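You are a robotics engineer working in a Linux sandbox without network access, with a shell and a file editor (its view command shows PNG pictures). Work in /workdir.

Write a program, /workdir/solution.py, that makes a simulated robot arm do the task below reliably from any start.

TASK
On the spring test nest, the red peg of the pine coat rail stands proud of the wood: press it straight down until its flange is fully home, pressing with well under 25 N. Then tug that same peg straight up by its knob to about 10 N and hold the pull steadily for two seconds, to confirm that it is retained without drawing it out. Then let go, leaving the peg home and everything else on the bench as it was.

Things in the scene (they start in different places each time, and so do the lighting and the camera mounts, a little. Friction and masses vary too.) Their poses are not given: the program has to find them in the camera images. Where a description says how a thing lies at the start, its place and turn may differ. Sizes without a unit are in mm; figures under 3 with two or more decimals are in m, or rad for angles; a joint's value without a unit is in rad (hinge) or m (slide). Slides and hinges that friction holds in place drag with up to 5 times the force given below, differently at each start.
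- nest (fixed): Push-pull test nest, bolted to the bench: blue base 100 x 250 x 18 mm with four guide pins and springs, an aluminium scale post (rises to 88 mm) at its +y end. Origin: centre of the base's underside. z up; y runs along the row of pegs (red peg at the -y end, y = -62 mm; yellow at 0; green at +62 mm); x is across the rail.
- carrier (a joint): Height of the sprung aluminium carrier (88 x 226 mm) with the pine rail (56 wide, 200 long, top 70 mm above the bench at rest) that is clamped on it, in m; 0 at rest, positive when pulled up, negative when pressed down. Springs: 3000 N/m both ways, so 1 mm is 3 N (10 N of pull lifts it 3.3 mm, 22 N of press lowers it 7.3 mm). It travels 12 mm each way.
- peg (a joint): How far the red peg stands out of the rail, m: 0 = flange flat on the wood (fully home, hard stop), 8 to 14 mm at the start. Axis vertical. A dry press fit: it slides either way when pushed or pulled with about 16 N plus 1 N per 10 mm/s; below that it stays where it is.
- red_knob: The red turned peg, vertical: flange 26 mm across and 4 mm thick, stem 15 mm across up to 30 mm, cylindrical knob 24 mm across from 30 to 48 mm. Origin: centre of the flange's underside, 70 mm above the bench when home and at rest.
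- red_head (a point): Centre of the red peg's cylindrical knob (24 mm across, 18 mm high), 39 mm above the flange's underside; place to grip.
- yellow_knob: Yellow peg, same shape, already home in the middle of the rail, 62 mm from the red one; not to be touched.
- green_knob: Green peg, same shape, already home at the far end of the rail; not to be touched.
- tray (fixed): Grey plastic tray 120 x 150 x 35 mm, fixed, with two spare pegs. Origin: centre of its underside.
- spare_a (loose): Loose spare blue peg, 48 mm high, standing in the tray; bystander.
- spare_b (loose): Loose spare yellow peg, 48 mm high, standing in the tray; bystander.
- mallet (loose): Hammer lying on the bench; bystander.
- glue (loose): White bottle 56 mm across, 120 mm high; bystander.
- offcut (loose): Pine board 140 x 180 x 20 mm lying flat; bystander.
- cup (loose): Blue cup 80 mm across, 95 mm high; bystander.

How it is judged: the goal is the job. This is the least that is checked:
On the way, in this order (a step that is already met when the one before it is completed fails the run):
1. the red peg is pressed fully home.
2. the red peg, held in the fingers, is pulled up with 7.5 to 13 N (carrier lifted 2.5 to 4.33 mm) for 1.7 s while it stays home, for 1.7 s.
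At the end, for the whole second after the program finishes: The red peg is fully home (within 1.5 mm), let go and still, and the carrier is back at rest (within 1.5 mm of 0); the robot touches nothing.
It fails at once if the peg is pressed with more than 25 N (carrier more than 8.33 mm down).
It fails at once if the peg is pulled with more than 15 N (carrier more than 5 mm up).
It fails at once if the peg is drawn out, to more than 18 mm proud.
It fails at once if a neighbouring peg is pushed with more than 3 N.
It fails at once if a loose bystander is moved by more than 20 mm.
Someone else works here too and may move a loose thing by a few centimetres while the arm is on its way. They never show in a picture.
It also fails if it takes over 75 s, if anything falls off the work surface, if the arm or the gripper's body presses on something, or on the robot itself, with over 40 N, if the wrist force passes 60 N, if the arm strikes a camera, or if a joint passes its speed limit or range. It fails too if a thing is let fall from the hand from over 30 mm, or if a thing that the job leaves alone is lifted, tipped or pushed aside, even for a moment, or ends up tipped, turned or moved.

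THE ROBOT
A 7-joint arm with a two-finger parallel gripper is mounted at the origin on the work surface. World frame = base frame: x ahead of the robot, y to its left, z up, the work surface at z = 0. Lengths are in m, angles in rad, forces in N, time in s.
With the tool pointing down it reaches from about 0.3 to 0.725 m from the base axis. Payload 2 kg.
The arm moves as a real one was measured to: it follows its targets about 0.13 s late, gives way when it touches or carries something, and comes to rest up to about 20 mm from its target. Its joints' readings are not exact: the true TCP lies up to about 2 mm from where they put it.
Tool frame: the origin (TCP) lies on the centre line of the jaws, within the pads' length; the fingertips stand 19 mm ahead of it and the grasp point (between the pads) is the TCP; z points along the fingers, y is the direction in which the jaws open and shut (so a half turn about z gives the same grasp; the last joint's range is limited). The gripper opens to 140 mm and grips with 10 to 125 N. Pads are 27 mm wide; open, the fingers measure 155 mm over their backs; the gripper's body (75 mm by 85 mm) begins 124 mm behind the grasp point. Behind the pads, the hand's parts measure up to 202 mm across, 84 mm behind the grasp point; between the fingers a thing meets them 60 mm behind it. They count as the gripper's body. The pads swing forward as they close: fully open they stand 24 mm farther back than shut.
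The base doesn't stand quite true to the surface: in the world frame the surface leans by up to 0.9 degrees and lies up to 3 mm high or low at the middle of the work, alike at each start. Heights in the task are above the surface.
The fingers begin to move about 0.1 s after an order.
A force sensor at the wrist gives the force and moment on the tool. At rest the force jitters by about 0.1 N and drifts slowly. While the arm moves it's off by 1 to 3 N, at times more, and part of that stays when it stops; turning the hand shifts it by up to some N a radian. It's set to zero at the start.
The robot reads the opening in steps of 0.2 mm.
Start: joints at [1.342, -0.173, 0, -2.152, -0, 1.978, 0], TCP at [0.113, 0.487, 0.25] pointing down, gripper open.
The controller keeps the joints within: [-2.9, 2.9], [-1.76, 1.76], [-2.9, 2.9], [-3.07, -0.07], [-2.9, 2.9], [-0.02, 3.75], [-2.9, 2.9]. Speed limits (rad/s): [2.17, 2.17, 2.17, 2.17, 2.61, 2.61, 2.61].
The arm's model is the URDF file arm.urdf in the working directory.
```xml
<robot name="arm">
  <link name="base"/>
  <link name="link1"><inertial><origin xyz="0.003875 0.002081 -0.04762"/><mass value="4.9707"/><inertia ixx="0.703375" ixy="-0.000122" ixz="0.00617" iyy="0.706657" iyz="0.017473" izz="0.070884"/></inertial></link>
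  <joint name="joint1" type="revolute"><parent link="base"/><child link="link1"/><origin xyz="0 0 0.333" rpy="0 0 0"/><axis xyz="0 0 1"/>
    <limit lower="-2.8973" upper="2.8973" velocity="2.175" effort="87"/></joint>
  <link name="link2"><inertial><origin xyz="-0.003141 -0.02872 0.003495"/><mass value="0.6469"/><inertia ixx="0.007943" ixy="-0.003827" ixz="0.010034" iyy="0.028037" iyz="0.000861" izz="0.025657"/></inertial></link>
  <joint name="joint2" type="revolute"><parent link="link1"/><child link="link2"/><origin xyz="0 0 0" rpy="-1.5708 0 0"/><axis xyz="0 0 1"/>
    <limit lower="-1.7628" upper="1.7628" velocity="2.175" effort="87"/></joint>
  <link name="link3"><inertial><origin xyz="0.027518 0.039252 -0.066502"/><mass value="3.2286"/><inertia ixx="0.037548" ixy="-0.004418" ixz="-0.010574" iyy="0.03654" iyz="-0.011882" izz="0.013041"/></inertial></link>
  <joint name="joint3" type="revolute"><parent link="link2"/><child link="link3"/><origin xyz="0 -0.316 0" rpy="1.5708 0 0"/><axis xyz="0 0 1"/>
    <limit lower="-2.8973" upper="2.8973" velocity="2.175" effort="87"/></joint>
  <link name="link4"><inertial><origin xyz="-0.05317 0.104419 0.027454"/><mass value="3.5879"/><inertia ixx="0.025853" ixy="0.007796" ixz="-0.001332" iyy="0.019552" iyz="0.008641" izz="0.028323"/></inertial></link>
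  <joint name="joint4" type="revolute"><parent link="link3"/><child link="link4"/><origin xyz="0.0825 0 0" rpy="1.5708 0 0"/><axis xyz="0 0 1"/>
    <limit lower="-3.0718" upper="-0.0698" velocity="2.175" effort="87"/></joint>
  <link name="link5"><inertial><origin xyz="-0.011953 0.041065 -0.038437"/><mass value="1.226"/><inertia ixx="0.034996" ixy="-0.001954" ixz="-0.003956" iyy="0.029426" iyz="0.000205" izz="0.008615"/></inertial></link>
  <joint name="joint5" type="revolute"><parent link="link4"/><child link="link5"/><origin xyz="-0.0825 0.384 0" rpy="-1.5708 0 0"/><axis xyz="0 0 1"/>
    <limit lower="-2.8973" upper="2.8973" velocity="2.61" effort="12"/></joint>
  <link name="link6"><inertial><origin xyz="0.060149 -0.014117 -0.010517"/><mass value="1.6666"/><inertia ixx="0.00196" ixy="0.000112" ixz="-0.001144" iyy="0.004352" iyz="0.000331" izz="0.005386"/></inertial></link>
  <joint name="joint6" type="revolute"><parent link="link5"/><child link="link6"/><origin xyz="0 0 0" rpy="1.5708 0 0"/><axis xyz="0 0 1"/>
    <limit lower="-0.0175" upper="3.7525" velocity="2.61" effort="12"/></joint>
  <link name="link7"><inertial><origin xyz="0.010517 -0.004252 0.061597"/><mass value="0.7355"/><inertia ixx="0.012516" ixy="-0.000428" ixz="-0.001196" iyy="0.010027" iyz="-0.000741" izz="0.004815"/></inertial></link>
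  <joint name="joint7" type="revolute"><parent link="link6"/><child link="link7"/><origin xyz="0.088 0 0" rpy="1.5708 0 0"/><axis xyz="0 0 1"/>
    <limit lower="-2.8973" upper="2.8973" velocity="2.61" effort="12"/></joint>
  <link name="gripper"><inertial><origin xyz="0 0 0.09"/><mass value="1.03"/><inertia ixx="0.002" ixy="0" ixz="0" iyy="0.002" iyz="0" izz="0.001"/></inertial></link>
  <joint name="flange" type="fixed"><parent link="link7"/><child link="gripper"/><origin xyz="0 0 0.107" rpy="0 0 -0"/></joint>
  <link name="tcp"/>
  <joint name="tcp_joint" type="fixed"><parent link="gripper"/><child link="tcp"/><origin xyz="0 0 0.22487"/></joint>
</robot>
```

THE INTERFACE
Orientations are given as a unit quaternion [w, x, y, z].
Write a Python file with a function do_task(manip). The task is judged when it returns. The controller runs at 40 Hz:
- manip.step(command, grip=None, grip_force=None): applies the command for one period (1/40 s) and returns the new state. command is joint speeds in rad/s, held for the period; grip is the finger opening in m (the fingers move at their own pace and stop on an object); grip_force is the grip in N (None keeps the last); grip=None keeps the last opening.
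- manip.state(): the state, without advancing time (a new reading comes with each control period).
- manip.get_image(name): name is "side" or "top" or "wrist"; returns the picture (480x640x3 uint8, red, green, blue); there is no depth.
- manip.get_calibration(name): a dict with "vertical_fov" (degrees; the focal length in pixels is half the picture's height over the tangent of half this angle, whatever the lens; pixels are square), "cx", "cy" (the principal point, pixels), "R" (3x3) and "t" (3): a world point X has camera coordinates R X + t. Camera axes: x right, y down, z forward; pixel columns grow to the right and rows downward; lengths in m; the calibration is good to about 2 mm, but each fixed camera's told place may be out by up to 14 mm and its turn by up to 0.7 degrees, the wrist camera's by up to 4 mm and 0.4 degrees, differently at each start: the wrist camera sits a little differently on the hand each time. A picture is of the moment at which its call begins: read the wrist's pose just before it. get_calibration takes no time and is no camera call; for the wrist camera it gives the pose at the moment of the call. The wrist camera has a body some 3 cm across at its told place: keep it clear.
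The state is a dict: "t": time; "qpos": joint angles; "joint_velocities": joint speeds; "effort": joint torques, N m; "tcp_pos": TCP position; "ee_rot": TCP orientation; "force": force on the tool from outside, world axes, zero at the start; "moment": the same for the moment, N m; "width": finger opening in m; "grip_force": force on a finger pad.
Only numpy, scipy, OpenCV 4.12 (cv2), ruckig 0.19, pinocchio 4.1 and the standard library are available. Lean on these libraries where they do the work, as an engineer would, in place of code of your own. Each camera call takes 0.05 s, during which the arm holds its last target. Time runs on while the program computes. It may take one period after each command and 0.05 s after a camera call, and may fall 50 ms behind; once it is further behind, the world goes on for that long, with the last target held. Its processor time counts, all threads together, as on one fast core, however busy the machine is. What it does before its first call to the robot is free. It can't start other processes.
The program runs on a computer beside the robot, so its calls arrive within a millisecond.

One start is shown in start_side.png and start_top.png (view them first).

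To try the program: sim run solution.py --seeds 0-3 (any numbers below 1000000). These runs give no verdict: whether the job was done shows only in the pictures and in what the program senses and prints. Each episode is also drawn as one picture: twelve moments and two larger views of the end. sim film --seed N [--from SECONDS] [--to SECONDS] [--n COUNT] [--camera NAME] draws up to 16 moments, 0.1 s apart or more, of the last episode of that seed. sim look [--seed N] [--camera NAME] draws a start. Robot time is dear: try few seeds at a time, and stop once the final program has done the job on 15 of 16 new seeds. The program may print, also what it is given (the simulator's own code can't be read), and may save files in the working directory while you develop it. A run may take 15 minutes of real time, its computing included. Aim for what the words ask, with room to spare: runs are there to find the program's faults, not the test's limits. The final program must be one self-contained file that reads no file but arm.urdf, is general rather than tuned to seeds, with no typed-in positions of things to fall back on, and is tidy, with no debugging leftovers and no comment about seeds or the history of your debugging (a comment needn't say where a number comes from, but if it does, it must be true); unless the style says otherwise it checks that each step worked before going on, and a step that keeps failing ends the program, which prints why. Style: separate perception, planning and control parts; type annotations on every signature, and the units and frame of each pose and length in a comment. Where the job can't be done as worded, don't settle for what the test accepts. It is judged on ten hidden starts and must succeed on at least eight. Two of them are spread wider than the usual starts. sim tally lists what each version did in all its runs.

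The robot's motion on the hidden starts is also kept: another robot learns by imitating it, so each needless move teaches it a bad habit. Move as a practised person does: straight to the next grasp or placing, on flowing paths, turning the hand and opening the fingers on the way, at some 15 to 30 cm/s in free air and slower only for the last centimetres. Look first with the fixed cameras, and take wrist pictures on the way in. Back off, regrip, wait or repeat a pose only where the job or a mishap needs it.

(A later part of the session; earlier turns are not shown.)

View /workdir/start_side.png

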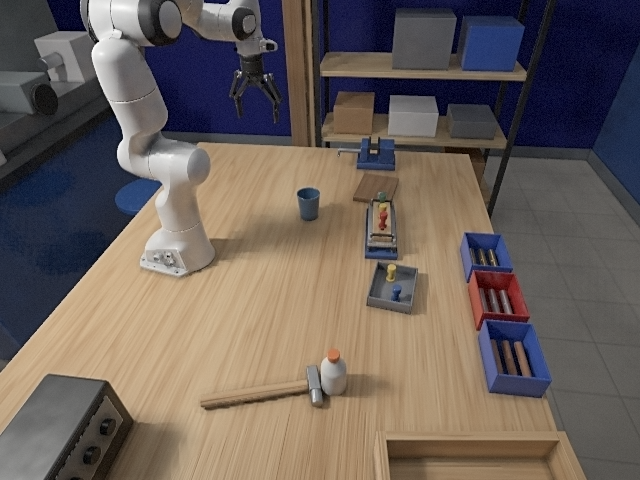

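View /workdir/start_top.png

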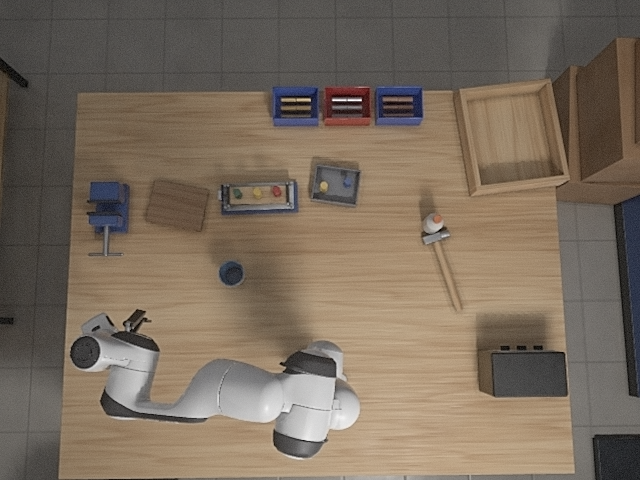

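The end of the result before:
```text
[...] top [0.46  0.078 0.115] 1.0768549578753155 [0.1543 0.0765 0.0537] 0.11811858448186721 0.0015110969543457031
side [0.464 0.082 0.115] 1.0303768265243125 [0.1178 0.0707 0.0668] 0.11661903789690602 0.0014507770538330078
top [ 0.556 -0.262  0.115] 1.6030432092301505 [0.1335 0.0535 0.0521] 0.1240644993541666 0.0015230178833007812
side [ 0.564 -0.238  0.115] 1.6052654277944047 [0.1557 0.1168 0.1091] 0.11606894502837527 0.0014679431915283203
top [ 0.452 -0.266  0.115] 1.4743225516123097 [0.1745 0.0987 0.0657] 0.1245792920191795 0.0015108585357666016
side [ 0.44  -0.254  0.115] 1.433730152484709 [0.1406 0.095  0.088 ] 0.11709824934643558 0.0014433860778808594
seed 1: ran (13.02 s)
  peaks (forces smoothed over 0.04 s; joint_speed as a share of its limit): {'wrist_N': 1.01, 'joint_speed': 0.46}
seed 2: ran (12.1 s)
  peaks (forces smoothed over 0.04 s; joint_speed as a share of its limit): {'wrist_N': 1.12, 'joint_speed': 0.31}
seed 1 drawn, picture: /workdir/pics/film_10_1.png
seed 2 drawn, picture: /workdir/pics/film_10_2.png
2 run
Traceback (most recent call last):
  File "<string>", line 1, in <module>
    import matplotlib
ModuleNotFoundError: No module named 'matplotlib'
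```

```bash
cd /workdir; cat > dev/t2.py <<'E'
import pickle,glob,numpy as np,cv2
np.set_printoptions(precision=1,suppress=True,linewidth=200)
rows=[]
for f in sorted(glob.glob('data/p*.pkl')):
    log,ims,p,yaw=pickle.load(open(f,'rb'))
    print(f,p)
    for l in log[::8]: print('%.2f'%l['t'],l['pc']*1e3,(l['tcp_pos']-l['pc'])*1e3,(l['qpos']-l['qc'])*1e3,l['force'],'%.1f'%(l['width']*1e3))
    rows.append(np.vstack([i[0] for i in ims[1:]]))
cv2.imwrite('pics/t.png',np.hstack(rows)[...,::-1])
E
python dev/t2.py
```

View /workdir/pics/t.png

```text
data/p1799217523348314035.pkl [0.6 0.1 0.1]
0.07 [113.4 486.4 249.8] [-0.1  0.1  0. ] [ 0.2  1.   0.   1.3  0.  -1.2  0.2] [-0.2 -0.1  0. ] 140.0
0.28 [120.2 480.5 249.4] [-6.5  5.6  0.1] [15.4 13.3 -0.  14.8  0.  -3.  17.7] [-0.6  0.1  0. ] 111.5
0.47 [136.8 466.1 248.4] [-14.5  15.1  -2. ] [36.8 41.6 -0.2 40.3  0.  -6.9 46.2] [-0.4  0.9 -0.1] 70.2
0.68 [161.9 444.3 246.9] [-17.7  22.6  -4.3] [ 52.   67.   -2.2  61.6   0.  -11.4  62.2] [-0.4  1.  -0.5] 70.0
0.88 [194.  416.4 245. ] [-20.   26.5  -3.3] [ 65.9  72.   -4.6  67.6   0.  -15.7  75.6] [0.8 0.1 0.2] 70.0
1.07 [231.8 383.6 242.8] [-23.   27.9  -1.7] [ 79.8  63.4  -6.4  61.5   0.  -20.   88.8] [-0.4 -0.4  0.5] 70.0
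1.27 [273.7 347.2 240.3] [-25.7  28.4  -1. ] [ 90.8  47.8  -7.6  47.5   0.  -22.4  99.2] [-0.8 -0.7  0.8] 70.0
1.48 [318.5 308.3 237.6] [-27.4  28.8  -1. ] [ 96.6  27.6  -8.2  27.9   0.  -21.1 104.9] [ 0.2  0.2 -1.3] 70.0
1.68 [364.6 268.3 234.9] [-29.6  27.3   0.3] [ 96.1  -4.1  -8.5   0.3   0.  -19.3 104.5] [ 0.3  0.3 -0.4] 70.0
1.88 [410.8 228.2 232.2] [-34.7  23.1   2.3] [ 89.7 -53.3  -8.6 -45.5   0.  -10.5  98.4] [-0.1 -0.7  0.7] 70.0
2.08 [455.6 189.3 229.5] [-38.9  20.5   2. ] [ 80.5 -85.9  -8.6 -83.9   0.    1.   89. ] [ 0.2 -0.2 -0.8] 70.0
2.27 [497.5 152.9 227. ] [-38.4  19.7   1.7] [  69.5  -94.7   -8.6 -100.2    0.     9.2   77.7] [ 0.6 -0.4  0.1] 70.0
2.52 [535.3 120.1 224.8] [-26.2  11.   -0.4] [ 39.8 -71.2  -8.6 -85.7   0.   18.2  47.5] [ 0.5 -1.   0.3] 70.0
2.73 [567.4  92.2 222.9] [-27.7  16.1  -1.7] [  45.6  -78.3   -8.6 -103.3    0.    32.3   52.8] [ 0.6  0.9 -0.7] 70.0
2.98 [592.5  70.4 221.4] [-16.6   8.7  -2.4] [ 26.9 -58.5  -8.6 -85.9   0.   42.2  33.5] [ 0.5 -0.7  0.2] 70.0
3.17 [609.1  56.  220.4] [-14.4   8.   -3.2] [ 24.3 -51.9  -8.6 -81.1   0.   42.4  30.2] [ 0.2 -0.4  0.1] 70.0
3.38 [615.9  50.1 220. ] [-7.1  2.8 -3.6] [ 14.2 -30.6  -8.6 -53.9   0.   35.5  19.1] [ 0.3 -0.5  0.6] 70.0
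3.58 [616.  50. 220.] [-1.2 -0.6 -4.5] [  8.  -11.4  -8.6 -29.7   0.   28.9  12.4] [ 0.4 -0.1  0.2] 70.0
3.77 [616.  50. 220.] [-0.7 -0.5 -4.1] [  8.   -9.5  -8.6 -26.    0.   26.6  12.4] [-0.2  0.   0.2] 70.0
3.98 [616.  50. 220.] [-0.6 -0.5 -3.9] [  8.   -9.5  -8.6 -25.4   0.   26.1  12.4] [-0.  -0.1  0.4] 70.0
4.22 [616.   50.  219.8] [-0.6 -0.5 -3.7] [  8.   -9.6  -8.6 -25.1   0.   25.6  12.4] [ 0.2 -0.   0.2] 70.0
4.42 [616.   50.  208.1] [-0.8 -0.6  7.1] [  8.  -15.6  -8.6  -5.    0.   -2.   12.3] [-0.3 -0.1  0.9] 70.0
4.62 [616.  50. 187.] [-1.6 -0.6 17.4] [  8.  -16.   -8.6  23.9   0.  -42.6  12.3] [ 0.  -0.4  1. ] 70.0
4.83 [616.   50.  169.1] [-0.6 -0.6 12.6] [  8.   -6.8  -8.6  25.5   0.  -39.5  12.4] [ 0.3  0.5 -0.4] 70.0
5.03 [616.  50. 165.] [-0.8 -0.7 -0.8] [  8.    8.6  -8.6  12.7  -0.  -15.7  12.3] [ 0.2 -0.2 -1.1] 70.0
5.22 [616.  50. 165.] [-0.7 -0.7 -3. ] [  8.   11.3  -8.6  10.7   0.  -11.   12.4] [-0.1  0.  -0.1] 70.0
5.42 [616.  50. 165.] [-0.5 -0.6 -3. ] [  8.   11.3  -8.6  10.7   0.  -10.5  12.4] [-0. -0.  0.] 70.0
5.62 [616.  50. 165.] [-0.5 -0.6 -3. ] [  8.   11.3  -8.6  10.7   0.  -10.4  12.4] [ 0.1 -0.1  0.1] 70.0
5.88 [616.  50. 166.] [-0.5 -0.6 -4. ] [ 8.  12.3 -8.6  9.4  0.  -8.1 12.3] [-0.   0.1  0.2] 70.0
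6.08 [616.  50. 168.] [-0.5 -0.6 -6. ] [ 8.  14.2 -8.6  6.7  0.  -3.6 12.3] [ 0.2 -0.2  0.3] 70.0
6.28 [616.  50. 170.] [-0.5 -0.6 -8. ] [ 8.  16.1 -8.6  4.1  0.   1.  12.4] [0.  0.  0.1] 70.0
6.47 [616.  50. 172.] [-0.2 -0.6 -9.7] [ 8.  17.9 -8.6  2.   0.   5.5 12.3] [-0.1  0.   0.1] 70.0
6.67 [616.  50. 174.] [  1.   -0.5 -10.3] [ 8.  19.5 -8.6  1.9 -0.  10.1 12.4] [-0.1  0.  -0.2] 70.0
6.88 [616.  50. 176.] [  2.2  -0.4 -10.5] [ 8.  19.8 -8.6  1.1  0.  14.7 12.3] [ 0.1 -0.2  0.4] 70.0
7.08 [616.  50. 178.] [  3.2  -0.3 -10.5] [ 8.  19.6 -8.6 -0.3  0.  19.3 12.3] [ 0.2  0.1 -0.1] 70.0
7.28 [616.  50. 180.] [  4.1  -0.3 -10.7] [ 8.  19.4 -8.6 -1.7  0.  23.8 12.4] [-0.2 -0.3  0.5] 70.0
7.47 [616.  50. 182.] [  4.9  -0.2 -10.9] [ 8.  19.3 -8.6 -3.   0.  27.7 12.4] [-0.3 -0.1 -0. ] 70.0
7.67 [616.  50. 184.] [  5.   -0.2 -11. ] [ 8.  19.2 -8.6 -3.4  0.  28.4 12.3] [ 0.  -0.3 -0.1] 70.0
7.88 [616.  50. 185.] [ 5.  -0.2 -9.9] [ 8.  18.2 -8.6 -2.1  0.  26.3 12.3] [-0.2 -0.2 -0.2] 70.0
8.07 [616.  50. 185.] [ 5.1 -0.2 -9.2] [ 8.  17.4 -8.6 -1.4  0.  25.  12.3] [-0.1 -0.1  0.1] 70.0
8.28 [616.  50. 185.] [ 5.  -0.2 -9.2] [ 8.  17.4 -8.6 -1.4  0.  24.9 12.4] [ 0.1 -0.3 -0.2] 70.0
8.47 [616.  50. 183.] [ 5.  -0.2 -7.2] [ 8.  15.7 -8.6  1.5  0.  20.3 12.4] [ 0.1 -0.1 -0.2] 70.0
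8.68 [616.  50. 181.] [ 5.  -0.2 -5.2] [ 8.  14.  -8.6  4.4  0.  15.7 12.3] [ 0.1  0.  -0.1] 70.0
8.88 [616.  50. 179.] [ 5.  -0.2 -3.2] [ 8.  12.3 -8.6  7.3  0.  11.1 12.3] [ 0.2 -0.2 -0.4] 70.0
9.07 [616.  50. 177.] [ 5.  -0.2 -1.2] [ 8.  10.5 -8.6 10.1  0.   6.5 12.3] [-0.2 -0.1  0.1] 70.0
9.28 [616.  50. 175.] [ 4.3 -0.2  0. ] [ 8.   8.7 -8.6 11.3  0.   1.9 12.4] [ 0.4 -0.3 -0.3] 70.0
9.47 [616.  50. 173.] [ 2.9 -0.3  0.5] [ 8.   6.9 -8.6 10.8 -0.  -2.6 12.3] [ 0.2 -0.2  0. ] 70.0
9.68 [616.  50. 171.] [ 1.5 -0.5  1.1] [ 8.   5.  -8.6 10.4  0.  -7.2 12.3] [-0.   0.2  0.3] 70.0
9.88 [616.  50. 169.] [ 0.2 -0.6  1.7] [  8.    3.1  -8.6  10.1  -0.  -11.8  12.3] [ 0.  -0.2 -0.2] 70.0
10.07 [616.  50. 167.] [-1.  -0.7  2.2] [  8.    1.8  -8.6  10.3   0.  -16.3  12.3] [ 0.  -0.3 -0.1] 70.0
10.28 [616.  50. 165.] [-1.3 -0.7  2.3] [  8.    1.6  -8.6  10.6   0.  -17.7  12.4] [ 0.2 -0.1 -0.3] 70.0
10.47 [616.  50. 165.] [-1.3 -0.7  0.7] [  8.    3.5  -8.6   9.    0.  -14.7  12.4] [ 0.1 -0.2 -0.6] 41.4
10.68 [616.  50. 165.] [-1.3 -0.7  0.5] [  8.    3.8  -8.6   8.9   0.  -14.4  12.3] [ 0.3 -0.1 -0. ] 24.0
data/p1799217523522223049.pkl [ 0.5 -0.3  0.1]
0.07 [113.3 486.4 249.8] [-0.   0.1  0. ] [ 0.1  1.1 -0.   1.3  0.  -1.2  0.2] [ 0.2  0.  -0.1] 140.0
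0.28 [116.8 479.8 249.5] [-3.5  6.3 -0.1] [ 9.9 17.8 -0.  18.9  0.  -2.8 15.4] [-0.2  0.2 -0.4] 111.5
0.47 [125.5 463.5 248.9] [-8.1 17.7 -3.2] [25.2 57.  -0.1 53.3  0.  -5.9 42. ] [-0.3  1.1  0.3] 70.2
0.68 [138.9 438.5 248. ] [-9.2 26.9 -5.2] [36.2 90.9 -1.4 81.7  0.  -8.  58.1] [-0.6  1.  -0.6] 70.0
0.88 [156.3 405.9 246.8] [-9.7 33.2 -3.8] [ 48.5 106.8  -3.4  95.2   0.   -6.1  73.2] [-0.4  0.6  0. ] 70.0
1.07 [177.2 366.7 245.3] [-10.6  38.2  -2.3] [ 64.2 113.8  -5.1  97.1   0.    2.   90.9] [-0.6  1.   0.4] 70.0
1.27 [201.1 321.9 243.6] [-11.3  41.6  -1.8] [ 83.  116.2  -7.1  91.7   0.   10.8 110.6] [0.2 1.2 0.6] 70.0
1.48 [227.4 272.6 241.7] [-12.1  43.3  -1.3] [103.9 110.6  -9.3  80.9   0.   14.9 131.7] [0.7 1.4 0.3] 70.0
1.68 [255.6 219.8 239.8] [-12.8  44.1  -0.8] [124.4  92.6 -11.   63.7   0.   15.1 152.1] [-0.8  1.1  0.1] 70.0
1.88 [285.  164.6 237.7] [-13.4  44.2  -0.5] [138.9  60.9 -11.6  40.    0.   11.  166.9] [0.6 1.3 1.1] 70.0
2.08 [315.2 108.  235.6] [-14.9  42.9  -0.5] [142.4  19.8 -11.6  13.    0.   -0.8 171. ] [ 1.1  0.9 -0.2] 70.0
2.27 [345.5  51.2 233.4] [-21.   39.8   1.3] [133.  -39.4 -11.6 -21.7   0.  -22.6 162.6] [1.7 0.9 1. ] 70.0
2.48 [375.5  -5.  231.3] [-27.6  38.3   1.6] [ 115.9 -105.3  -11.6  -72.9    0.   -21.1  146. ] [ 0.3  0.3 -0.4] 70.0
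2.67 [404.5 -59.4 229.3] [-30.   38.4   2.2] [  97.9 -134.   -11.6 -103.6    0.   -12.6  127.1] [0.8 0.6 0.9] 70.0
2.88 [ 432.  -111.   227.3] [-29.1  37.8   2.2] [  81.  -134.   -11.6 -116.6    0.    -2.   108.7] [ 0.4  1.5 -0.2] 70.0
3.08 [ 457.5 -158.7  225.5] [-27.4  36.    1.2] [  66.1 -124.1  -11.6 -122.3    0.     8.3   91.8] [ 0.4  0.4 -0.5] 70.0
3.27 [ 480.3 -201.6  223.9] [-25.3  33.2   0.2] [  53.7 -112.7  -11.6 -123.8    0.    17.1   76.8] [ 1.3  1.1 -0.6] 70.0
3.52 [ 500.  -238.5  222.5] [-17.5  23.1  -2.2] [  36.6  -81.7  -11.6 -104.9    0.    31.4   54.7] [-0.4  1.  -0.4] 70.0
3.73 [ 515.9 -268.4  221.4] [-15.   23.6  -2.5] [  36.7  -83.7  -11.6 -115.3    0.    46.7   52.3] [ 1.4  1.5 -0.6] 70.0
3.98 [ 527.6 -290.2  220.6] [-10.2  14.5  -3.4] [ 25.1 -58.7 -11.6 -89.3   0.   44.4  36.1] [ 0.1  1.2 -0.8] 70.0
4.17 [ 534.4 -303.   220.1] [-7.3 10.9 -3.6] [ 21.6 -45.3 -11.6 -73.5   0.   40.5  28.6] [0.9 0.9 0.2] 70.0
4.38 [ 536. -306.  220.] [-2.5  3.4 -4.2] [ 14.6 -19.9 -11.6 -40.7   0.   31.7  16.8] [1.  0.9 0.4] 70.0
4.58 [ 536. -306.  220.] [-0.3  1.3 -4.6] [ 13.3  -9.1 -11.6 -26.7   0.   27.2  14. ] [ 1.1  1.  -0.1] 70.0
4.78 [ 536. -306.  220.] [-0.2  1.2 -4.1] [ 13.3  -9.  -11.6 -25.1   0.   25.6  13.9] [0.6 1.3 0.2] 70.0
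4.97 [ 536. -306.  220.] [-0.2  1.2 -4. ] [ 13.3  -9.  -11.6 -25.    0.   25.4  13.8] [0.6 1.  0. ] 70.0
5.22 [ 536.  -306.   217.3] [-0.2  1.2 -1.4] [ 13.3 -10.6 -11.6 -20.3   0.   19.1  13.8] [0.6 1.  0. ] 70.0
5.42 [ 536.  -306.   200.6] [-0.8  1.5 12. ] [ 13.3 -16.6 -11.6   7.6   0.  -20.1  13.8] [0.7 0.9 0.3] 70.0
5.62 [ 536.  -306.   179.3] [-0.6  1.4 17.2] [ 13.3 -13.1 -11.6  28.1   0.  -46.4  13.8] [0.4 1.4 0.5] 70.0
5.83 [ 536.  -306.   165.7] [-0.2  1.1  7.6] [ 13.3  -0.7 -11.6  21.6   0.  -31.8  13.8] [ 0.6  1.  -0.4] 70.0
6.03 [ 536. -306.  165.] [-0.5  1.2 -3. ] [ 13.3  11.6 -11.6  11.4   0.  -12.7  13.8] [ 0.6  1.  -0.8] 70.0
6.22 [ 536. -306.  165.] [-0.2  1.  -3.1] [ 13.3  11.8 -11.6  11.1   0.  -11.3  13.8] [0.7 1.3 0.1] 70.0
6.42 [ 536. -306.  165.] [-0.1  1.  -3.1] [ 13.3  11.8 -11.6  11.1   0.  -11.1  13.8] [0.7 1.3 0.2] 70.0
6.62 [ 536. -306.  165.] [-0.1  1.  -3.1] [ 13.3  11.8 -11.6  11.1   0.  -11.   13.8] [0.6 1.4 0.2] 70.0
6.88 [ 536.  -306.   166.8] [-0.1  1.  -4.9] [ 13.3  13.5 -11.6   8.8   0.   -7.1  13.8] [0.5 1.3 0.1] 70.0
7.08 [ 536.  -306.   168.8] [-0.1  1.  -6.9] [ 13.3  15.4 -11.6   6.2   0.   -2.5  13.8] [0.5 1.2 0.3] 70.0
7.28 [ 536.  -306.   170.8] [-0.1  1.  -8.8] [ 13.3  17.3 -11.6   3.5   0.    2.   13.8] [ 0.7  1.  -0.1] 70.0
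7.47 [ 536.  -306.   172.8] [  0.5   0.7 -10.2] [ 13.3  19.2 -11.6   2.3   0.    6.6  13.8] [0.5 1.2 0.4] 70.0
7.67 [ 536.  -306.   174.8] [  1.6   0.  -10.6] [ 13.3  20.3 -11.6   2.2   0.   11.2  13.8] [0.7 0.9 0. ] 70.0
7.88 [ 536.  -306.   176.8] [  2.5  -0.5 -10.6] [ 13.3  20.3 -11.6   1.1   0.   15.8  13.8] [ 0.9  1.2 -0.1] 70.0
8.07 [ 536.  -306.   178.8] [  3.4  -1.  -10.8] [ 13.3  20.  -11.6  -0.4   0.   20.4  13.8] [0.7 1.2 0.2] 70.0
8.28 [ 536.  -306.   180.8] [  4.2  -1.4 -10.9] [ 13.3  19.9 -11.6  -1.8   0.   25.   13.8] [ 0.4  1.1 -0.1] 70.0
8.47 [ 536.  -306.   182.8] [  4.6  -1.7 -11.1] [ 13.3  19.9 -11.6  -2.7   0.   27.6  13.8] [ 0.8  1.1 -0.2] 70.0
8.68 [ 536.  -306.   184.8] [  4.7  -1.7 -11.1] [ 13.3  19.7 -11.6  -2.9   0.   27.8  13.8] [ 0.5  1.1 -0.1] 70.0
8.88 [ 536. -306.  185.] [ 4.7 -1.7 -9.6] [ 13.3  18.3 -11.6  -1.1   0.   24.8  13.8] [0.6 1.1 0.2] 70.0
9.07 [ 536. -306.  185.] [ 4.7 -1.7 -9.4] [ 13.3  18.  -11.6  -0.9  -0.   24.3  13.8] [0.4 1.  0. ] 70.0
9.28 [ 536.  -306.   184.2] [ 4.7 -1.7 -8.7] [ 13.3  17.4 -11.6   0.2   0.   22.6  13.8] [ 0.6  1.2 -0.1] 70.0
9.47 [ 536.  -306.   182.3] [ 4.7 -1.7 -6.7] [ 13.3  15.7 -11.6   3.1   0.   18.   13.8] [0.6 1.1 0.2] 70.0
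9.68 [ 536.  -306.   180.3] [ 4.7 -1.7 -4.7] [ 13.3  13.9 -11.6   6.    0.   13.4  13.8] [ 0.7  1.3 -0. ] 70.0
9.88 [ 536.  -306.   178.3] [ 4.7 -1.7 -2.7] [ 13.3  12.2 -11.6   8.8   0.    8.8  13.8] [0.6 1.3 0.1] 70.0
10.07 [ 536.  -306.   176.3] [ 4.6 -1.6 -0.8] [ 13.3  10.4 -11.6  11.3   0.    4.2  13.8] [0.8 1.  0.1] 70.0
10.28 [ 536.  -306.   174.3] [ 3.6 -1.1  0.1] [ 13.3   8.6 -11.6  11.6   0.   -0.4  13.8] [ 0.9  0.8 -0.1] 70.0
10.47 [ 536.  -306.   172.2] [ 2.4 -0.4  0.6] [ 13.3   6.7 -11.6  11.1   0.   -5.   13.8] [1.  1.  0.1] 70.0
10.68 [ 536.  -306.   170.2] [1.2 0.3 1.2] [ 13.3   4.8 -11.6  10.8   0.   -9.6  13.8] [0.8 1.  0.1] 70.0
10.88 [ 536.  -306.   168.2] [0.  0.9 1.8] [ 13.3   3.  -11.6  10.5   0.  -14.1  13.8] [0.9 1.2 0.1] 70.0
11.07 [ 536.  -306.   166.2] [-0.8  1.4  2.2] [ 13.3   2.1 -11.6  10.9   0.  -17.9  13.8] [0.9 1.1 0.2] 70.0
11.28 [ 536. -306.  165.] [-0.9  1.4  1.4] [ 13.3   3.  -11.6  10.2   0.  -16.8  13.8] [ 0.7  1.2 -0.1] 70.0
11.47 [ 536. -306.  165.] [-0.9  1.4  0.4] [ 13.3   4.3 -11.6   9.4   0.  -15.1  13.8] [ 0.8  0.8 -0. ] 24.8
11.68 [ 536. -306.  165.] [-0.8  1.4  0.4] [ 13.3   4.3 -11.6   9.4   0.  -15.   13.8] [1.1 0.8 0.2] 24.0
```

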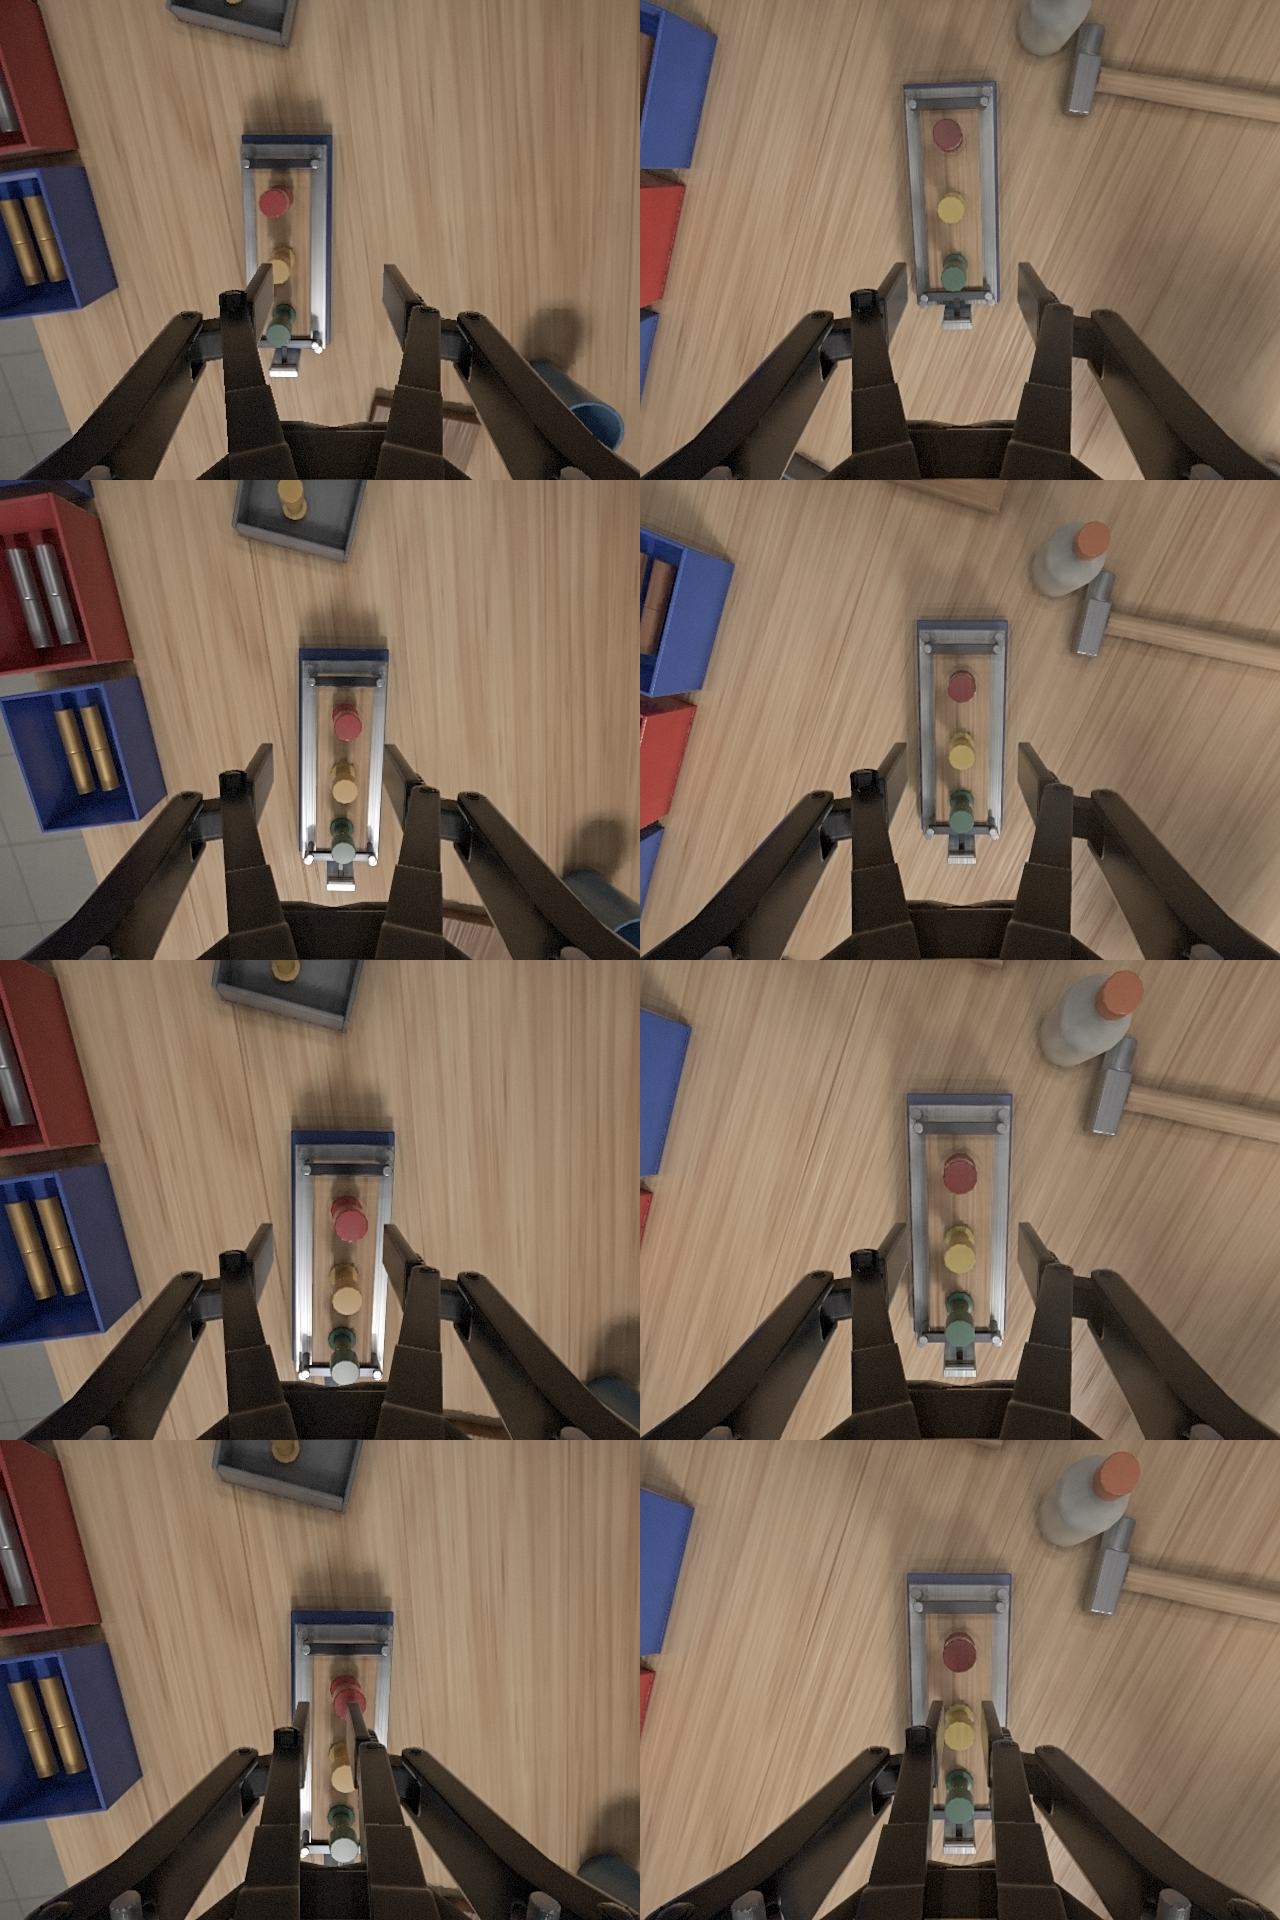

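```bash
cd /workdir; cat > dev/t3.py <<'E'
import pickle,glob,numpy as np,pinocchio as pin
np.set_printoptions(precision=3,suppress=True,linewidth=200)
m=pin.buildModelFromUrdf('arm.urdf');d=m.createData();F=m.getFrameId('tcp')
for f in sorted(glob.glob('data/p*.pkl')):
    log,ims,p,yaw=pickle.load(open(f,'rb'))
    t=np.array([l['t'] for l in log]);q=np.array([l['qpos'] for l in log]);qc=np.array([l['qc'] for l in log]);v=np.array([l['joint_velocities'] for l in log]);tau=np.array([l['effort'] for l in log])
    g=np.array([pin.computeGeneralizedGravity(m,d,x).copy() for x in q])
    for i in range(0,len(t),12): print('%.2f'%t[i],(tau-g)[i],(qc-q)[i]*1e3,v[i])
    a=np.gradient(v,t,axis=0)
    for j in (0,1,3,5,6):
        k=np.abs(v[:,j])>0.02
        A=np.column_stack([v[:,j],a[:,j],np.sign(v[:,j]),np.ones(len(t))])[k];b=(qc-q)[k,j]
        x=np.linalg.lstsq(A,b,rcond=None)[0];print(j,x*1e3,np.std(A@x-b)*1e3)
    print(np.std(q[-4:],axis=0)*1e3, np.abs([pin.updateFramePlacement(m,d,F).translation-log[i]['tcp_pos'] for i in (5,100,200) if pin.forwardKinematics(m,d,q[i]) is None]).max())
E
python dev/t3.py
```

```text
0.07 [ 0.1   -0.112  0.057  0.072 -0.031 -0.002 -0.106] [-0.204 -1.01  -0.    -1.292 -0.016  1.18  -0.214] [ 0.  0. -0.  0. -0.  0.  0.]
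0.38 [-1.59  -1.683 -1.16  -0.28  -0.224  0.05  -0.432] [-26.957 -25.863   0.043 -26.772  -0.009   4.763 -34.031] [-0.093  0.    -0.    -0.033  0.     0.    -0.073]
0.68 [-1.074 -3.501 -0.775 -0.036 -0.24   0.212 -0.422] [-51.961 -66.968   2.209 -61.583  -0.009  11.406 -62.166] [-0.308 -0.128 -0.013 -0.157  0.     0.    -0.338]
0.97 [-0.881 -2.498 -0.536 -0.072 -0.24   0.396 -0.377] [-73.033 -68.851   5.568 -65.731  -0.013  17.807 -82.368] [-0.468 -0.213 -0.008 -0.22   0.001 -0.001 -0.51 ]
1.27 [-0.76  -2.094 -0.482 -0.124 -0.213  0.529 -0.429] [-90.793 -47.789   7.607 -47.534  -0.016  22.419 -99.194] [-0.609 -0.125 -0.005 -0.152  0.     0.032 -0.654]
1.57 [-0.569 -1.46  -0.376  0.06  -0.209  0.524 -0.377] [ -97.188  -14.828    8.326  -15.969   -0.016   20.08  -105.508] [-0.68  -0.001 -0.001 -0.028  0.     0.056 -0.725]
1.88 [-0.239  1.388 -0.205  1.654 -0.191  0.46  -0.329] [-89.678  53.274   8.63   45.532  -0.015  10.504 -98.379] [-0.647  0.096  0.001  0.038  0.     0.102 -0.693]
2.17 [-0.412  0.772 -0.198  1.586 -0.196  0.486 -0.362] [-75.238  92.486   8.634  93.919  -0.01   -5.32  -83.545] [-0.534  0.377  0.     0.349  0.001  0.032 -0.578]
2.52 [ 1.112 -0.864  1.179  1.049 -0.011  0.063 -0.366] [-39.827  71.165   8.63   85.732  -0.007 -18.182 -47.543] [-0.318  0.398  0.001  0.395 -0.001  0.    -0.327]
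2.83 [-0.786  0.053 -0.227  1.38  -0.154 -0.575 -0.408] [-42.631  78.21    8.632 105.997  -0.004 -40.252 -49.074] [-0.264  0.359 -0.001  0.416  0.    -0.009 -0.293]
3.17 [-0.614 -0.519  0.122  1.409 -0.107 -0.537 -0.345] [-24.347  51.903   8.633  81.108  -0.005 -42.365 -30.182] [-0.126  0.242 -0.001  0.31   0.001 -0.072 -0.145]
3.48 [ 0.024 -0.961  0.685  1.301 -0.096 -0.533 -0.362] [ -9.181  17.975   8.63   37.962  -0.002 -31.366 -13.783] [-0.03   0.097 -0.001  0.119 -0.001 -0.033 -0.031]
3.77 [-0.336 -0.462  0.486  1.504 -0.044 -0.505 -0.337] [ -7.967   9.504   8.61   25.999  -0.004 -26.583 -12.352] [ 0.    -0.    -0.001  0.007 -0.001 -0.008  0.   ]
4.08 [-0.335 -0.457  0.465  1.508 -0.073 -0.511 -0.403] [ -7.964   9.498   8.607  25.445  -0.006 -26.018 -12.348] [-0.  0. -0. -0.  0. -0.  0.]
4.42 [-0.314  1.114  0.509 -0.179 -0.031 -0.086 -0.362] [ -7.966  15.598   8.61    5.05   -0.005   2.008 -12.348] [-0.     0.032  0.    -0.    -0.    -0.    -0.   ]
4.72 [-0.379  0.284  0.452 -0.554 -0.053  0.437 -0.407] [ -7.965  12.565   8.607 -27.972  -0.005  45.448 -12.348] [-0.     0.13   0.    -0.126  0.     0.234 -0.   ]
5.03 [-0.326 -2.157  0.445  0.907 -0.051  0.537 -0.383] [ -7.964  -8.556   8.604 -12.701   0.003  15.667 -12.346] [ 0.     0.053  0.    -0.04   0.001  0.077  0.001]
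5.33 [-0.321 -1.341  0.472  0.38  -0.077  0.47  -0.396] [ -7.963 -11.29    8.612 -10.67   -0.003  10.615 -12.35 ] [-0.     0.001  0.    -0.001 -0.     0.004 -0.   ]
5.62 [-0.348 -1.35   0.49   0.324 -0.097  0.472 -0.402] [ -7.966 -11.285   8.607 -10.67   -0.001  10.423 -12.353] [-0.    -0.001  0.    -0.001 -0.001  0.001  0.001]
5.97 [-0.291 -1.867  0.456  0.666 -0.121  0.467 -0.408] [ -7.964 -13.218   8.608  -8.05    0.      5.876 -12.349] [-0.     0.001  0.     0.001 -0.    -0.001 -0.   ]
6.28 [-0.37  -2.666  0.503  1.368 -0.067  0.401 -0.398] [ -7.964 -16.067   8.612  -4.073  -0.002  -0.958 -12.35 ] [ 0. -0. -0. -0. -0.  0.  0.]
6.58 [-0.377 -3.072  0.489  1.522 -0.048  0.159 -0.374] [ -7.967 -18.84    8.605  -1.89   -0.003  -7.806 -12.347] [-0.    -0.001  0.     0.014 -0.001  0.     0.   ]
6.88 [-0.314 -3.004  0.475  1.432 -0.044 -0.042 -0.376] [ -7.966 -19.825   8.61   -1.128  -0.006 -14.664 -12.35 ] [-0.001 -0.01  -0.     0.007  0.     0.     0.   ]
7.17 [-0.332 -3.006  0.497  1.495 -0.036 -0.318 -0.41 ] [ -7.965 -19.446   8.608   1.026  -0.004 -21.546 -12.351] [ 0.001 -0.009  0.     0.007 -0.    -0.001 -0.   ]
7.47 [-0.365 -2.993  0.458  1.469 -0.091 -0.54  -0.381] [ -7.967 -19.331   8.609   2.985  -0.002 -27.748 -12.352] [ 0.    -0.009 -0.     0.011  0.001 -0.014  0.   ]
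7.78 [-0.429 -3.017  0.489  1.484 -0.108 -0.51  -0.409] [ -7.965 -19.119   8.604   3.413  -0.001 -28.365 -12.352] [ 0.    -0.009  0.     0.014  0.    -0.024 -0.   ]
8.07 [-0.334 -2.9    0.471  1.438 -0.065 -0.492 -0.401] [ -7.968 -17.446   8.61    1.386  -0.006 -25.03  -12.348] [ 0.    -0.     0.    -0.001 -0.    -0.    -0.   ]
8.38 [-0.381 -2.731  0.473  1.242 -0.087 -0.54  -0.438] [ -7.962 -16.6     8.606  -0.073  -0.    -22.6   -12.347] [-0.    -0.     0.    -0.     0.     0.     0.001]
8.68 [-0.349 -1.846  0.434  0.588 -0.025 -0.456 -0.388] [ -7.964 -14.031   8.612  -4.413  -0.002 -15.696 -12.344] [ 0.     0.    -0.     0.001 -0.    -0.     0.   ]
8.97 [-0.357 -1.059  0.457 -0.089 -0.086 -0.363 -0.38 ] [ -7.967 -11.404   8.605  -8.671  -0.001  -8.808 -12.351] [-0.  0.  0. -0. -0. -0. -0.]
9.28 [-0.358 -0.607  0.455 -0.288 -0.022 -0.139 -0.377] [ -7.969  -8.708   8.609 -11.269  -0.004  -1.932 -12.351] [-0.001  0.    -0.    -0.013  0.     0.     0.   ]
9.57 [-0.344 -0.331  0.515 -0.236 -0.065  0.081 -0.388] [ -7.965  -5.96    8.602 -10.624   0.001   4.93  -12.348] [ 0.001 -0.     0.    -0.016  0.     0.     0.   ]
9.88 [-0.364 -0.091  0.522 -0.21  -0.116  0.351 -0.391] [ -7.967  -3.149   8.611 -10.142   0.003  11.765 -12.349] [-0.     0.    -0.    -0.016 -0.    -0.     0.   ]
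10.18 [-0.342 -0.008  0.505 -0.254 -0.066  0.504 -0.379] [ -7.961  -1.581   8.609 -10.456  -0.001  17.457 -12.347] [-0.001  0.009  0.001 -0.011  0.     0.017 -0.   ]
10.47 [-0.338 -0.298  0.42  -0.158 -0.104  0.534 -0.374] [ -7.964  -3.513   8.606  -8.993  -0.007  14.733 -12.35 ] [-0.     0.006  0.    -0.002  0.     0.005  0.   ]
0 [129.347   7.645   4.386  -4.386] 1.0031828505730083
1 [215.156  20.461  13.829 -14.001] 7.798677186915483
3 [192.449  10.644  20.091   2.568] 6.988618981106611
5 [147.607  10.649  18.026 -11.079] 6.743139862526234
6 [125.584   8.912   6.998  -6.998] 0.6155712043027273
[0.002 0.    0.002 0.001 0.001 0.014 0.002] 4.355653384330305e-06
0.07 [ 0.116 -0.125  0.111  0.068  0.019 -0.021 -0.056] [-0.117 -1.059  0.008 -1.34  -0.013  1.174 -0.183] [ 0.    -0.    -0.    -0.    -0.001  0.001 -0.   ]
0.38 [-1.191 -2.309 -0.873 -0.263 -0.199  0.033 -0.397] [-18.064 -35.5     0.024 -35.184  -0.011   4.348 -30.317] [-0.048 -0.    -0.001 -0.043  0.    -0.001 -0.055]
0.68 [-0.872 -3.812 -0.609 -0.075 -0.197 -0.007 -0.463] [-36.246 -90.893   1.4   -81.697  -0.007   7.967 -58.051] [-0.202 -0.233 -0.01  -0.25  -0.001  0.    -0.3  ]
0.97 [-0.857 -2.714 -0.534 -0.217 -0.176 -0.277 -0.409] [ -55.891 -110.935    4.25   -97.36    -0.015    2.905  -81.739] [-0.334 -0.407 -0.008 -0.392 -0.     0.001 -0.481]
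1.27 [-1.03  -2.518 -0.475 -0.09  -0.243 -0.459 -0.375] [ -82.996 -116.248    7.118  -91.659   -0.014  -10.811 -110.61 ] [-0.51  -0.451 -0.01  -0.4    0.001 -0.056 -0.697]
1.57 [-1.056 -2.052 -0.441 -0.028 -0.325 -0.501 -0.403] [-114.498 -103.345   10.236  -73.158   -0.017  -15.544 -142.231] [-0.724 -0.408 -0.008 -0.323  0.    -0.08  -0.936]
1.88 [-1.062 -1.494 -0.496 -0.018 -0.376 -0.5   -0.412] [-138.924  -60.909   11.582  -39.96    -0.017  -11.023 -166.94 ] [-0.917 -0.223 -0.001 -0.18  -0.    -0.016 -1.138]
2.17 [-0.634 -0.305 -0.308  0.182 -0.277  0.42  -0.333] [-139.165    5.242   11.589    1.319   -0.016   12.493 -168.27 ] [-0.967 -0.001 -0.     0.002  0.001  0.005 -1.191]
2.48 [-0.332  2.107 -0.111  1.993 -0.241  0.497 -0.307] [-115.901  105.285   11.584   72.92    -0.017   21.111 -145.955] [-0.825  0.282  0.     0.149  0.     0.194 -1.047]
2.77 [-0.496  0.906 -0.042  1.501 -0.246  0.425 -0.34 ] [ -89.217  136.284   11.589  111.496   -0.015    7.42  -117.794] [-0.612  0.609  0.001  0.45   0.001  0.145 -0.827]
3.08 [-0.693 -0.065 -0.068  1.416 -0.181  0.396 -0.379] [-66.123 124.057  11.593 122.261  -0.014  -8.326 -91.799] [-0.43   0.636 -0.001  0.564 -0.     0.044 -0.623]
3.42 [ 0.503 -1.179  0.96   0.399 -0.064 -0.226 -0.31 ] [-34.899  79.949  11.589  95.954  -0.005 -23.498 -49.926] [-0.244  0.51  -0.001  0.518 -0.    -0.    -0.34 ]
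3.73 [-1.294 -0.132 -0.297  1.53  -0.151 -0.52  -0.402] [-36.7    83.7    11.592 115.256  -0.007 -46.693 -52.298] [-0.173  0.399  0.     0.477 -0.    -0.06  -0.295]
4.08 [-1.196 -0.522 -0.034  1.507 -0.089 -0.463 -0.431] [-24.067  53.953  11.589  84.454  -0.005 -43.375 -33.344] [-0.082  0.258  0.     0.333  0.001 -0.081 -0.154]
4.38 [-0.772 -0.936  0.343  1.312 -0.04  -0.523 -0.39 ] [-14.613  19.886  11.585  40.679  -0.002 -31.73  -16.821] [-0.026  0.113 -0.     0.143  0.    -0.039 -0.041]
4.67 [-0.997 -0.467  0.157  1.576 -0.086 -0.468 -0.378] [-13.303   8.956  11.568  25.675  -0.003 -26.134 -13.905] [-0.    -0.    -0.     0.007  0.    -0.008 -0.   ]
4.97 [-1.025 -0.453  0.155  1.587 -0.093 -0.492 -0.409] [-13.307   8.957  11.568  24.966  -0.007 -25.412 -13.83 ] [-0.    -0.001 -0.     0.     0.001  0.001  0.   ]
5.33 [-1.006  0.953  0.16   0.104 -0.08  -0.197 -0.432] [-13.306  14.24   11.567   8.326  -0.003  -2.622 -13.825] [ 0.     0.021 -0.     0.    -0.     0.001 -0.   ]
5.62 [-0.969  0.59   0.18  -0.633 -0.141  0.504 -0.398] [-13.306  13.145  11.565 -28.128  -0.006  46.389 -13.828] [ 0.     0.126 -0.001 -0.12   0.     0.223  0.   ]
5.92 [-1.077 -2.037  0.145  0.991 -0.079  0.616 -0.352] [-13.308  -7.569  11.571 -14.344  -0.002  18.457 -13.827] [-0.     0.067 -0.    -0.054 -0.     0.101 -0.001]
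6.22 [-1.13  -1.351  0.154  0.404 -0.077  0.502 -0.388] [-13.308 -11.799  11.568 -11.129  -0.006  11.308 -13.821] [ 0.    -0.002 -0.     0.001  0.     0.001 -0.001]
6.53 [-1.03  -1.312  0.2    0.393 -0.112  0.5   -0.41 ] [-13.309 -11.798  11.57  -11.126  -0.003  11.051 -13.822] [0.001 0.    0.    0.    0.    0.001 0.   ]
6.88 [-1.095 -1.739  0.163  0.751 -0.1    0.463 -0.372] [-13.305 -13.488  11.568  -8.842  -0.001   7.067 -13.825] [ 0.     0.     0.    -0.    -0.     0.    -0.001]
7.17 [-1.025 -2.549  0.152  1.374 -0.109  0.412 -0.422] [-13.306 -16.348  11.569  -4.865  -0.003   0.228 -13.821] [ 0.    -0.     0.    -0.    -0.001  0.     0.001]
7.47 [-1.113 -3.026  0.15   1.536 -0.043  0.29  -0.363] [-13.309 -19.152  11.57   -2.346  -0.004  -6.621 -13.823] [ 0.    -0.001  0.     0.013 -0.     0.    -0.   ]
7.78 [-1.062 -2.988  0.166  1.497 -0.077 -0.01  -0.377] [-13.304 -20.399  11.567  -1.748  -0.004 -13.489 -13.825] [-0.    -0.009  0.     0.008  0.    -0.001 -0.   ]
8.07 [-1.045 -2.992  0.172  1.527 -0.072 -0.269 -0.393] [-13.304 -20.025  11.567   0.367  -0.002 -20.368 -13.821] [-0.    -0.009  0.     0.006  0.    -0.    -0.001]
8.38 [-1.034 -3.018  0.135  1.573 -0.123 -0.481 -0.451] [-13.305 -19.893  11.573   2.403  -0.002 -26.872 -13.828] [ 0.    -0.008  0.     0.011 -0.    -0.01   0.   ]
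8.68 [-1.035 -2.94   0.182  1.575 -0.067 -0.466 -0.395] [-13.307 -19.702  11.571   2.925  -0.004 -27.76  -13.824] [-0.    -0.01   0.001  0.014 -0.001 -0.023  0.   ]
8.97 [-1.061 -2.76   0.154  1.466 -0.065 -0.487 -0.362] [-13.308 -18.002  11.568   0.914  -0.008 -24.422 -13.826] [ 0.    -0.001 -0.    -0.001  0.    -0.001 -0.   ]
9.28 [-1.086 -2.701  0.145  1.357 -0.078 -0.444 -0.41 ] [-13.304 -17.362  11.568  -0.186  -0.009 -22.563 -13.824] [-0.     0.    -0.    -0.     0.     0.001  0.   ]
9.57 [-1.07  -1.884  0.135  0.685 -0.096 -0.445 -0.359] [-13.308 -14.79   11.565  -4.521  -0.004 -15.655 -13.822] [-0.    -0.     0.001  0.001 -0.     0.     0.   ]
9.88 [-1.06  -1.073  0.17  -0.005 -0.09  -0.374 -0.333] [-13.309 -12.158  11.569  -8.785  -0.003  -8.76  -13.821] [ 0.    -0.     0.     0.     0.001 -0.     0.   ]
10.18 [-1.068 -0.572  0.148 -0.269 -0.113 -0.15  -0.401] [-13.303  -9.468  11.567 -11.729  -0.003  -1.881 -13.825] [-0.001  0.001 -0.    -0.013  0.     0.    -0.   ]
10.47 [-1.043 -0.341  0.121 -0.155 -0.103  0.145 -0.394] [-13.304  -6.716  11.569 -11.138  -0.003   4.986 -13.824] [-0.     0.     0.    -0.015 -0.     0.001 -0.   ]
10.78 [-1.032 -0.038  0.172 -0.143 -0.067  0.404 -0.387] [-13.306  -3.905  11.567 -10.649  -0.     11.838 -13.824] [-0.    -0.001  0.001 -0.015 -0.     0.     0.   ]
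11.07 [-1.077  0.01   0.146 -0.208 -0.086  0.492 -0.345] [-13.308  -2.126  11.57  -10.883  -0.004  17.905 -13.82 ] [ 0.001  0.009  0.    -0.011 -0.001  0.015  0.   ]
11.38 [-1.067 -0.311  0.144 -0.129 -0.089  0.549 -0.382] [-13.306  -3.873  11.573  -9.523  -0.003  15.51  -13.826] [ 0.     0.008 -0.    -0.003  0.     0.007 -0.001]
11.68 [-0.998 -0.18   0.163 -0.066 -0.068  0.549 -0.395] [-13.308  -4.335  11.565  -9.402  -0.008  15.008 -13.825] [ 0.    -0.    -0.001  0.     0.001  0.    -0.   ]
0 [134.563   5.308   5.414  -5.414] 2.210794487823911
1 [200.415  21.857  15.615 -12.525] 8.185309717203376
3 [183.086  14.281  20.628   3.28 ] 6.201472585346172
5 [135.228   9.837  10.278  -9.192] 11.727109643128568
6 [130.13    7.093   7.42   -7.42 ] 0.54253452776403
[0.001 0.001 0.002 0.002 0.003 0.015 0.001] 5.349317440509621e-06
```

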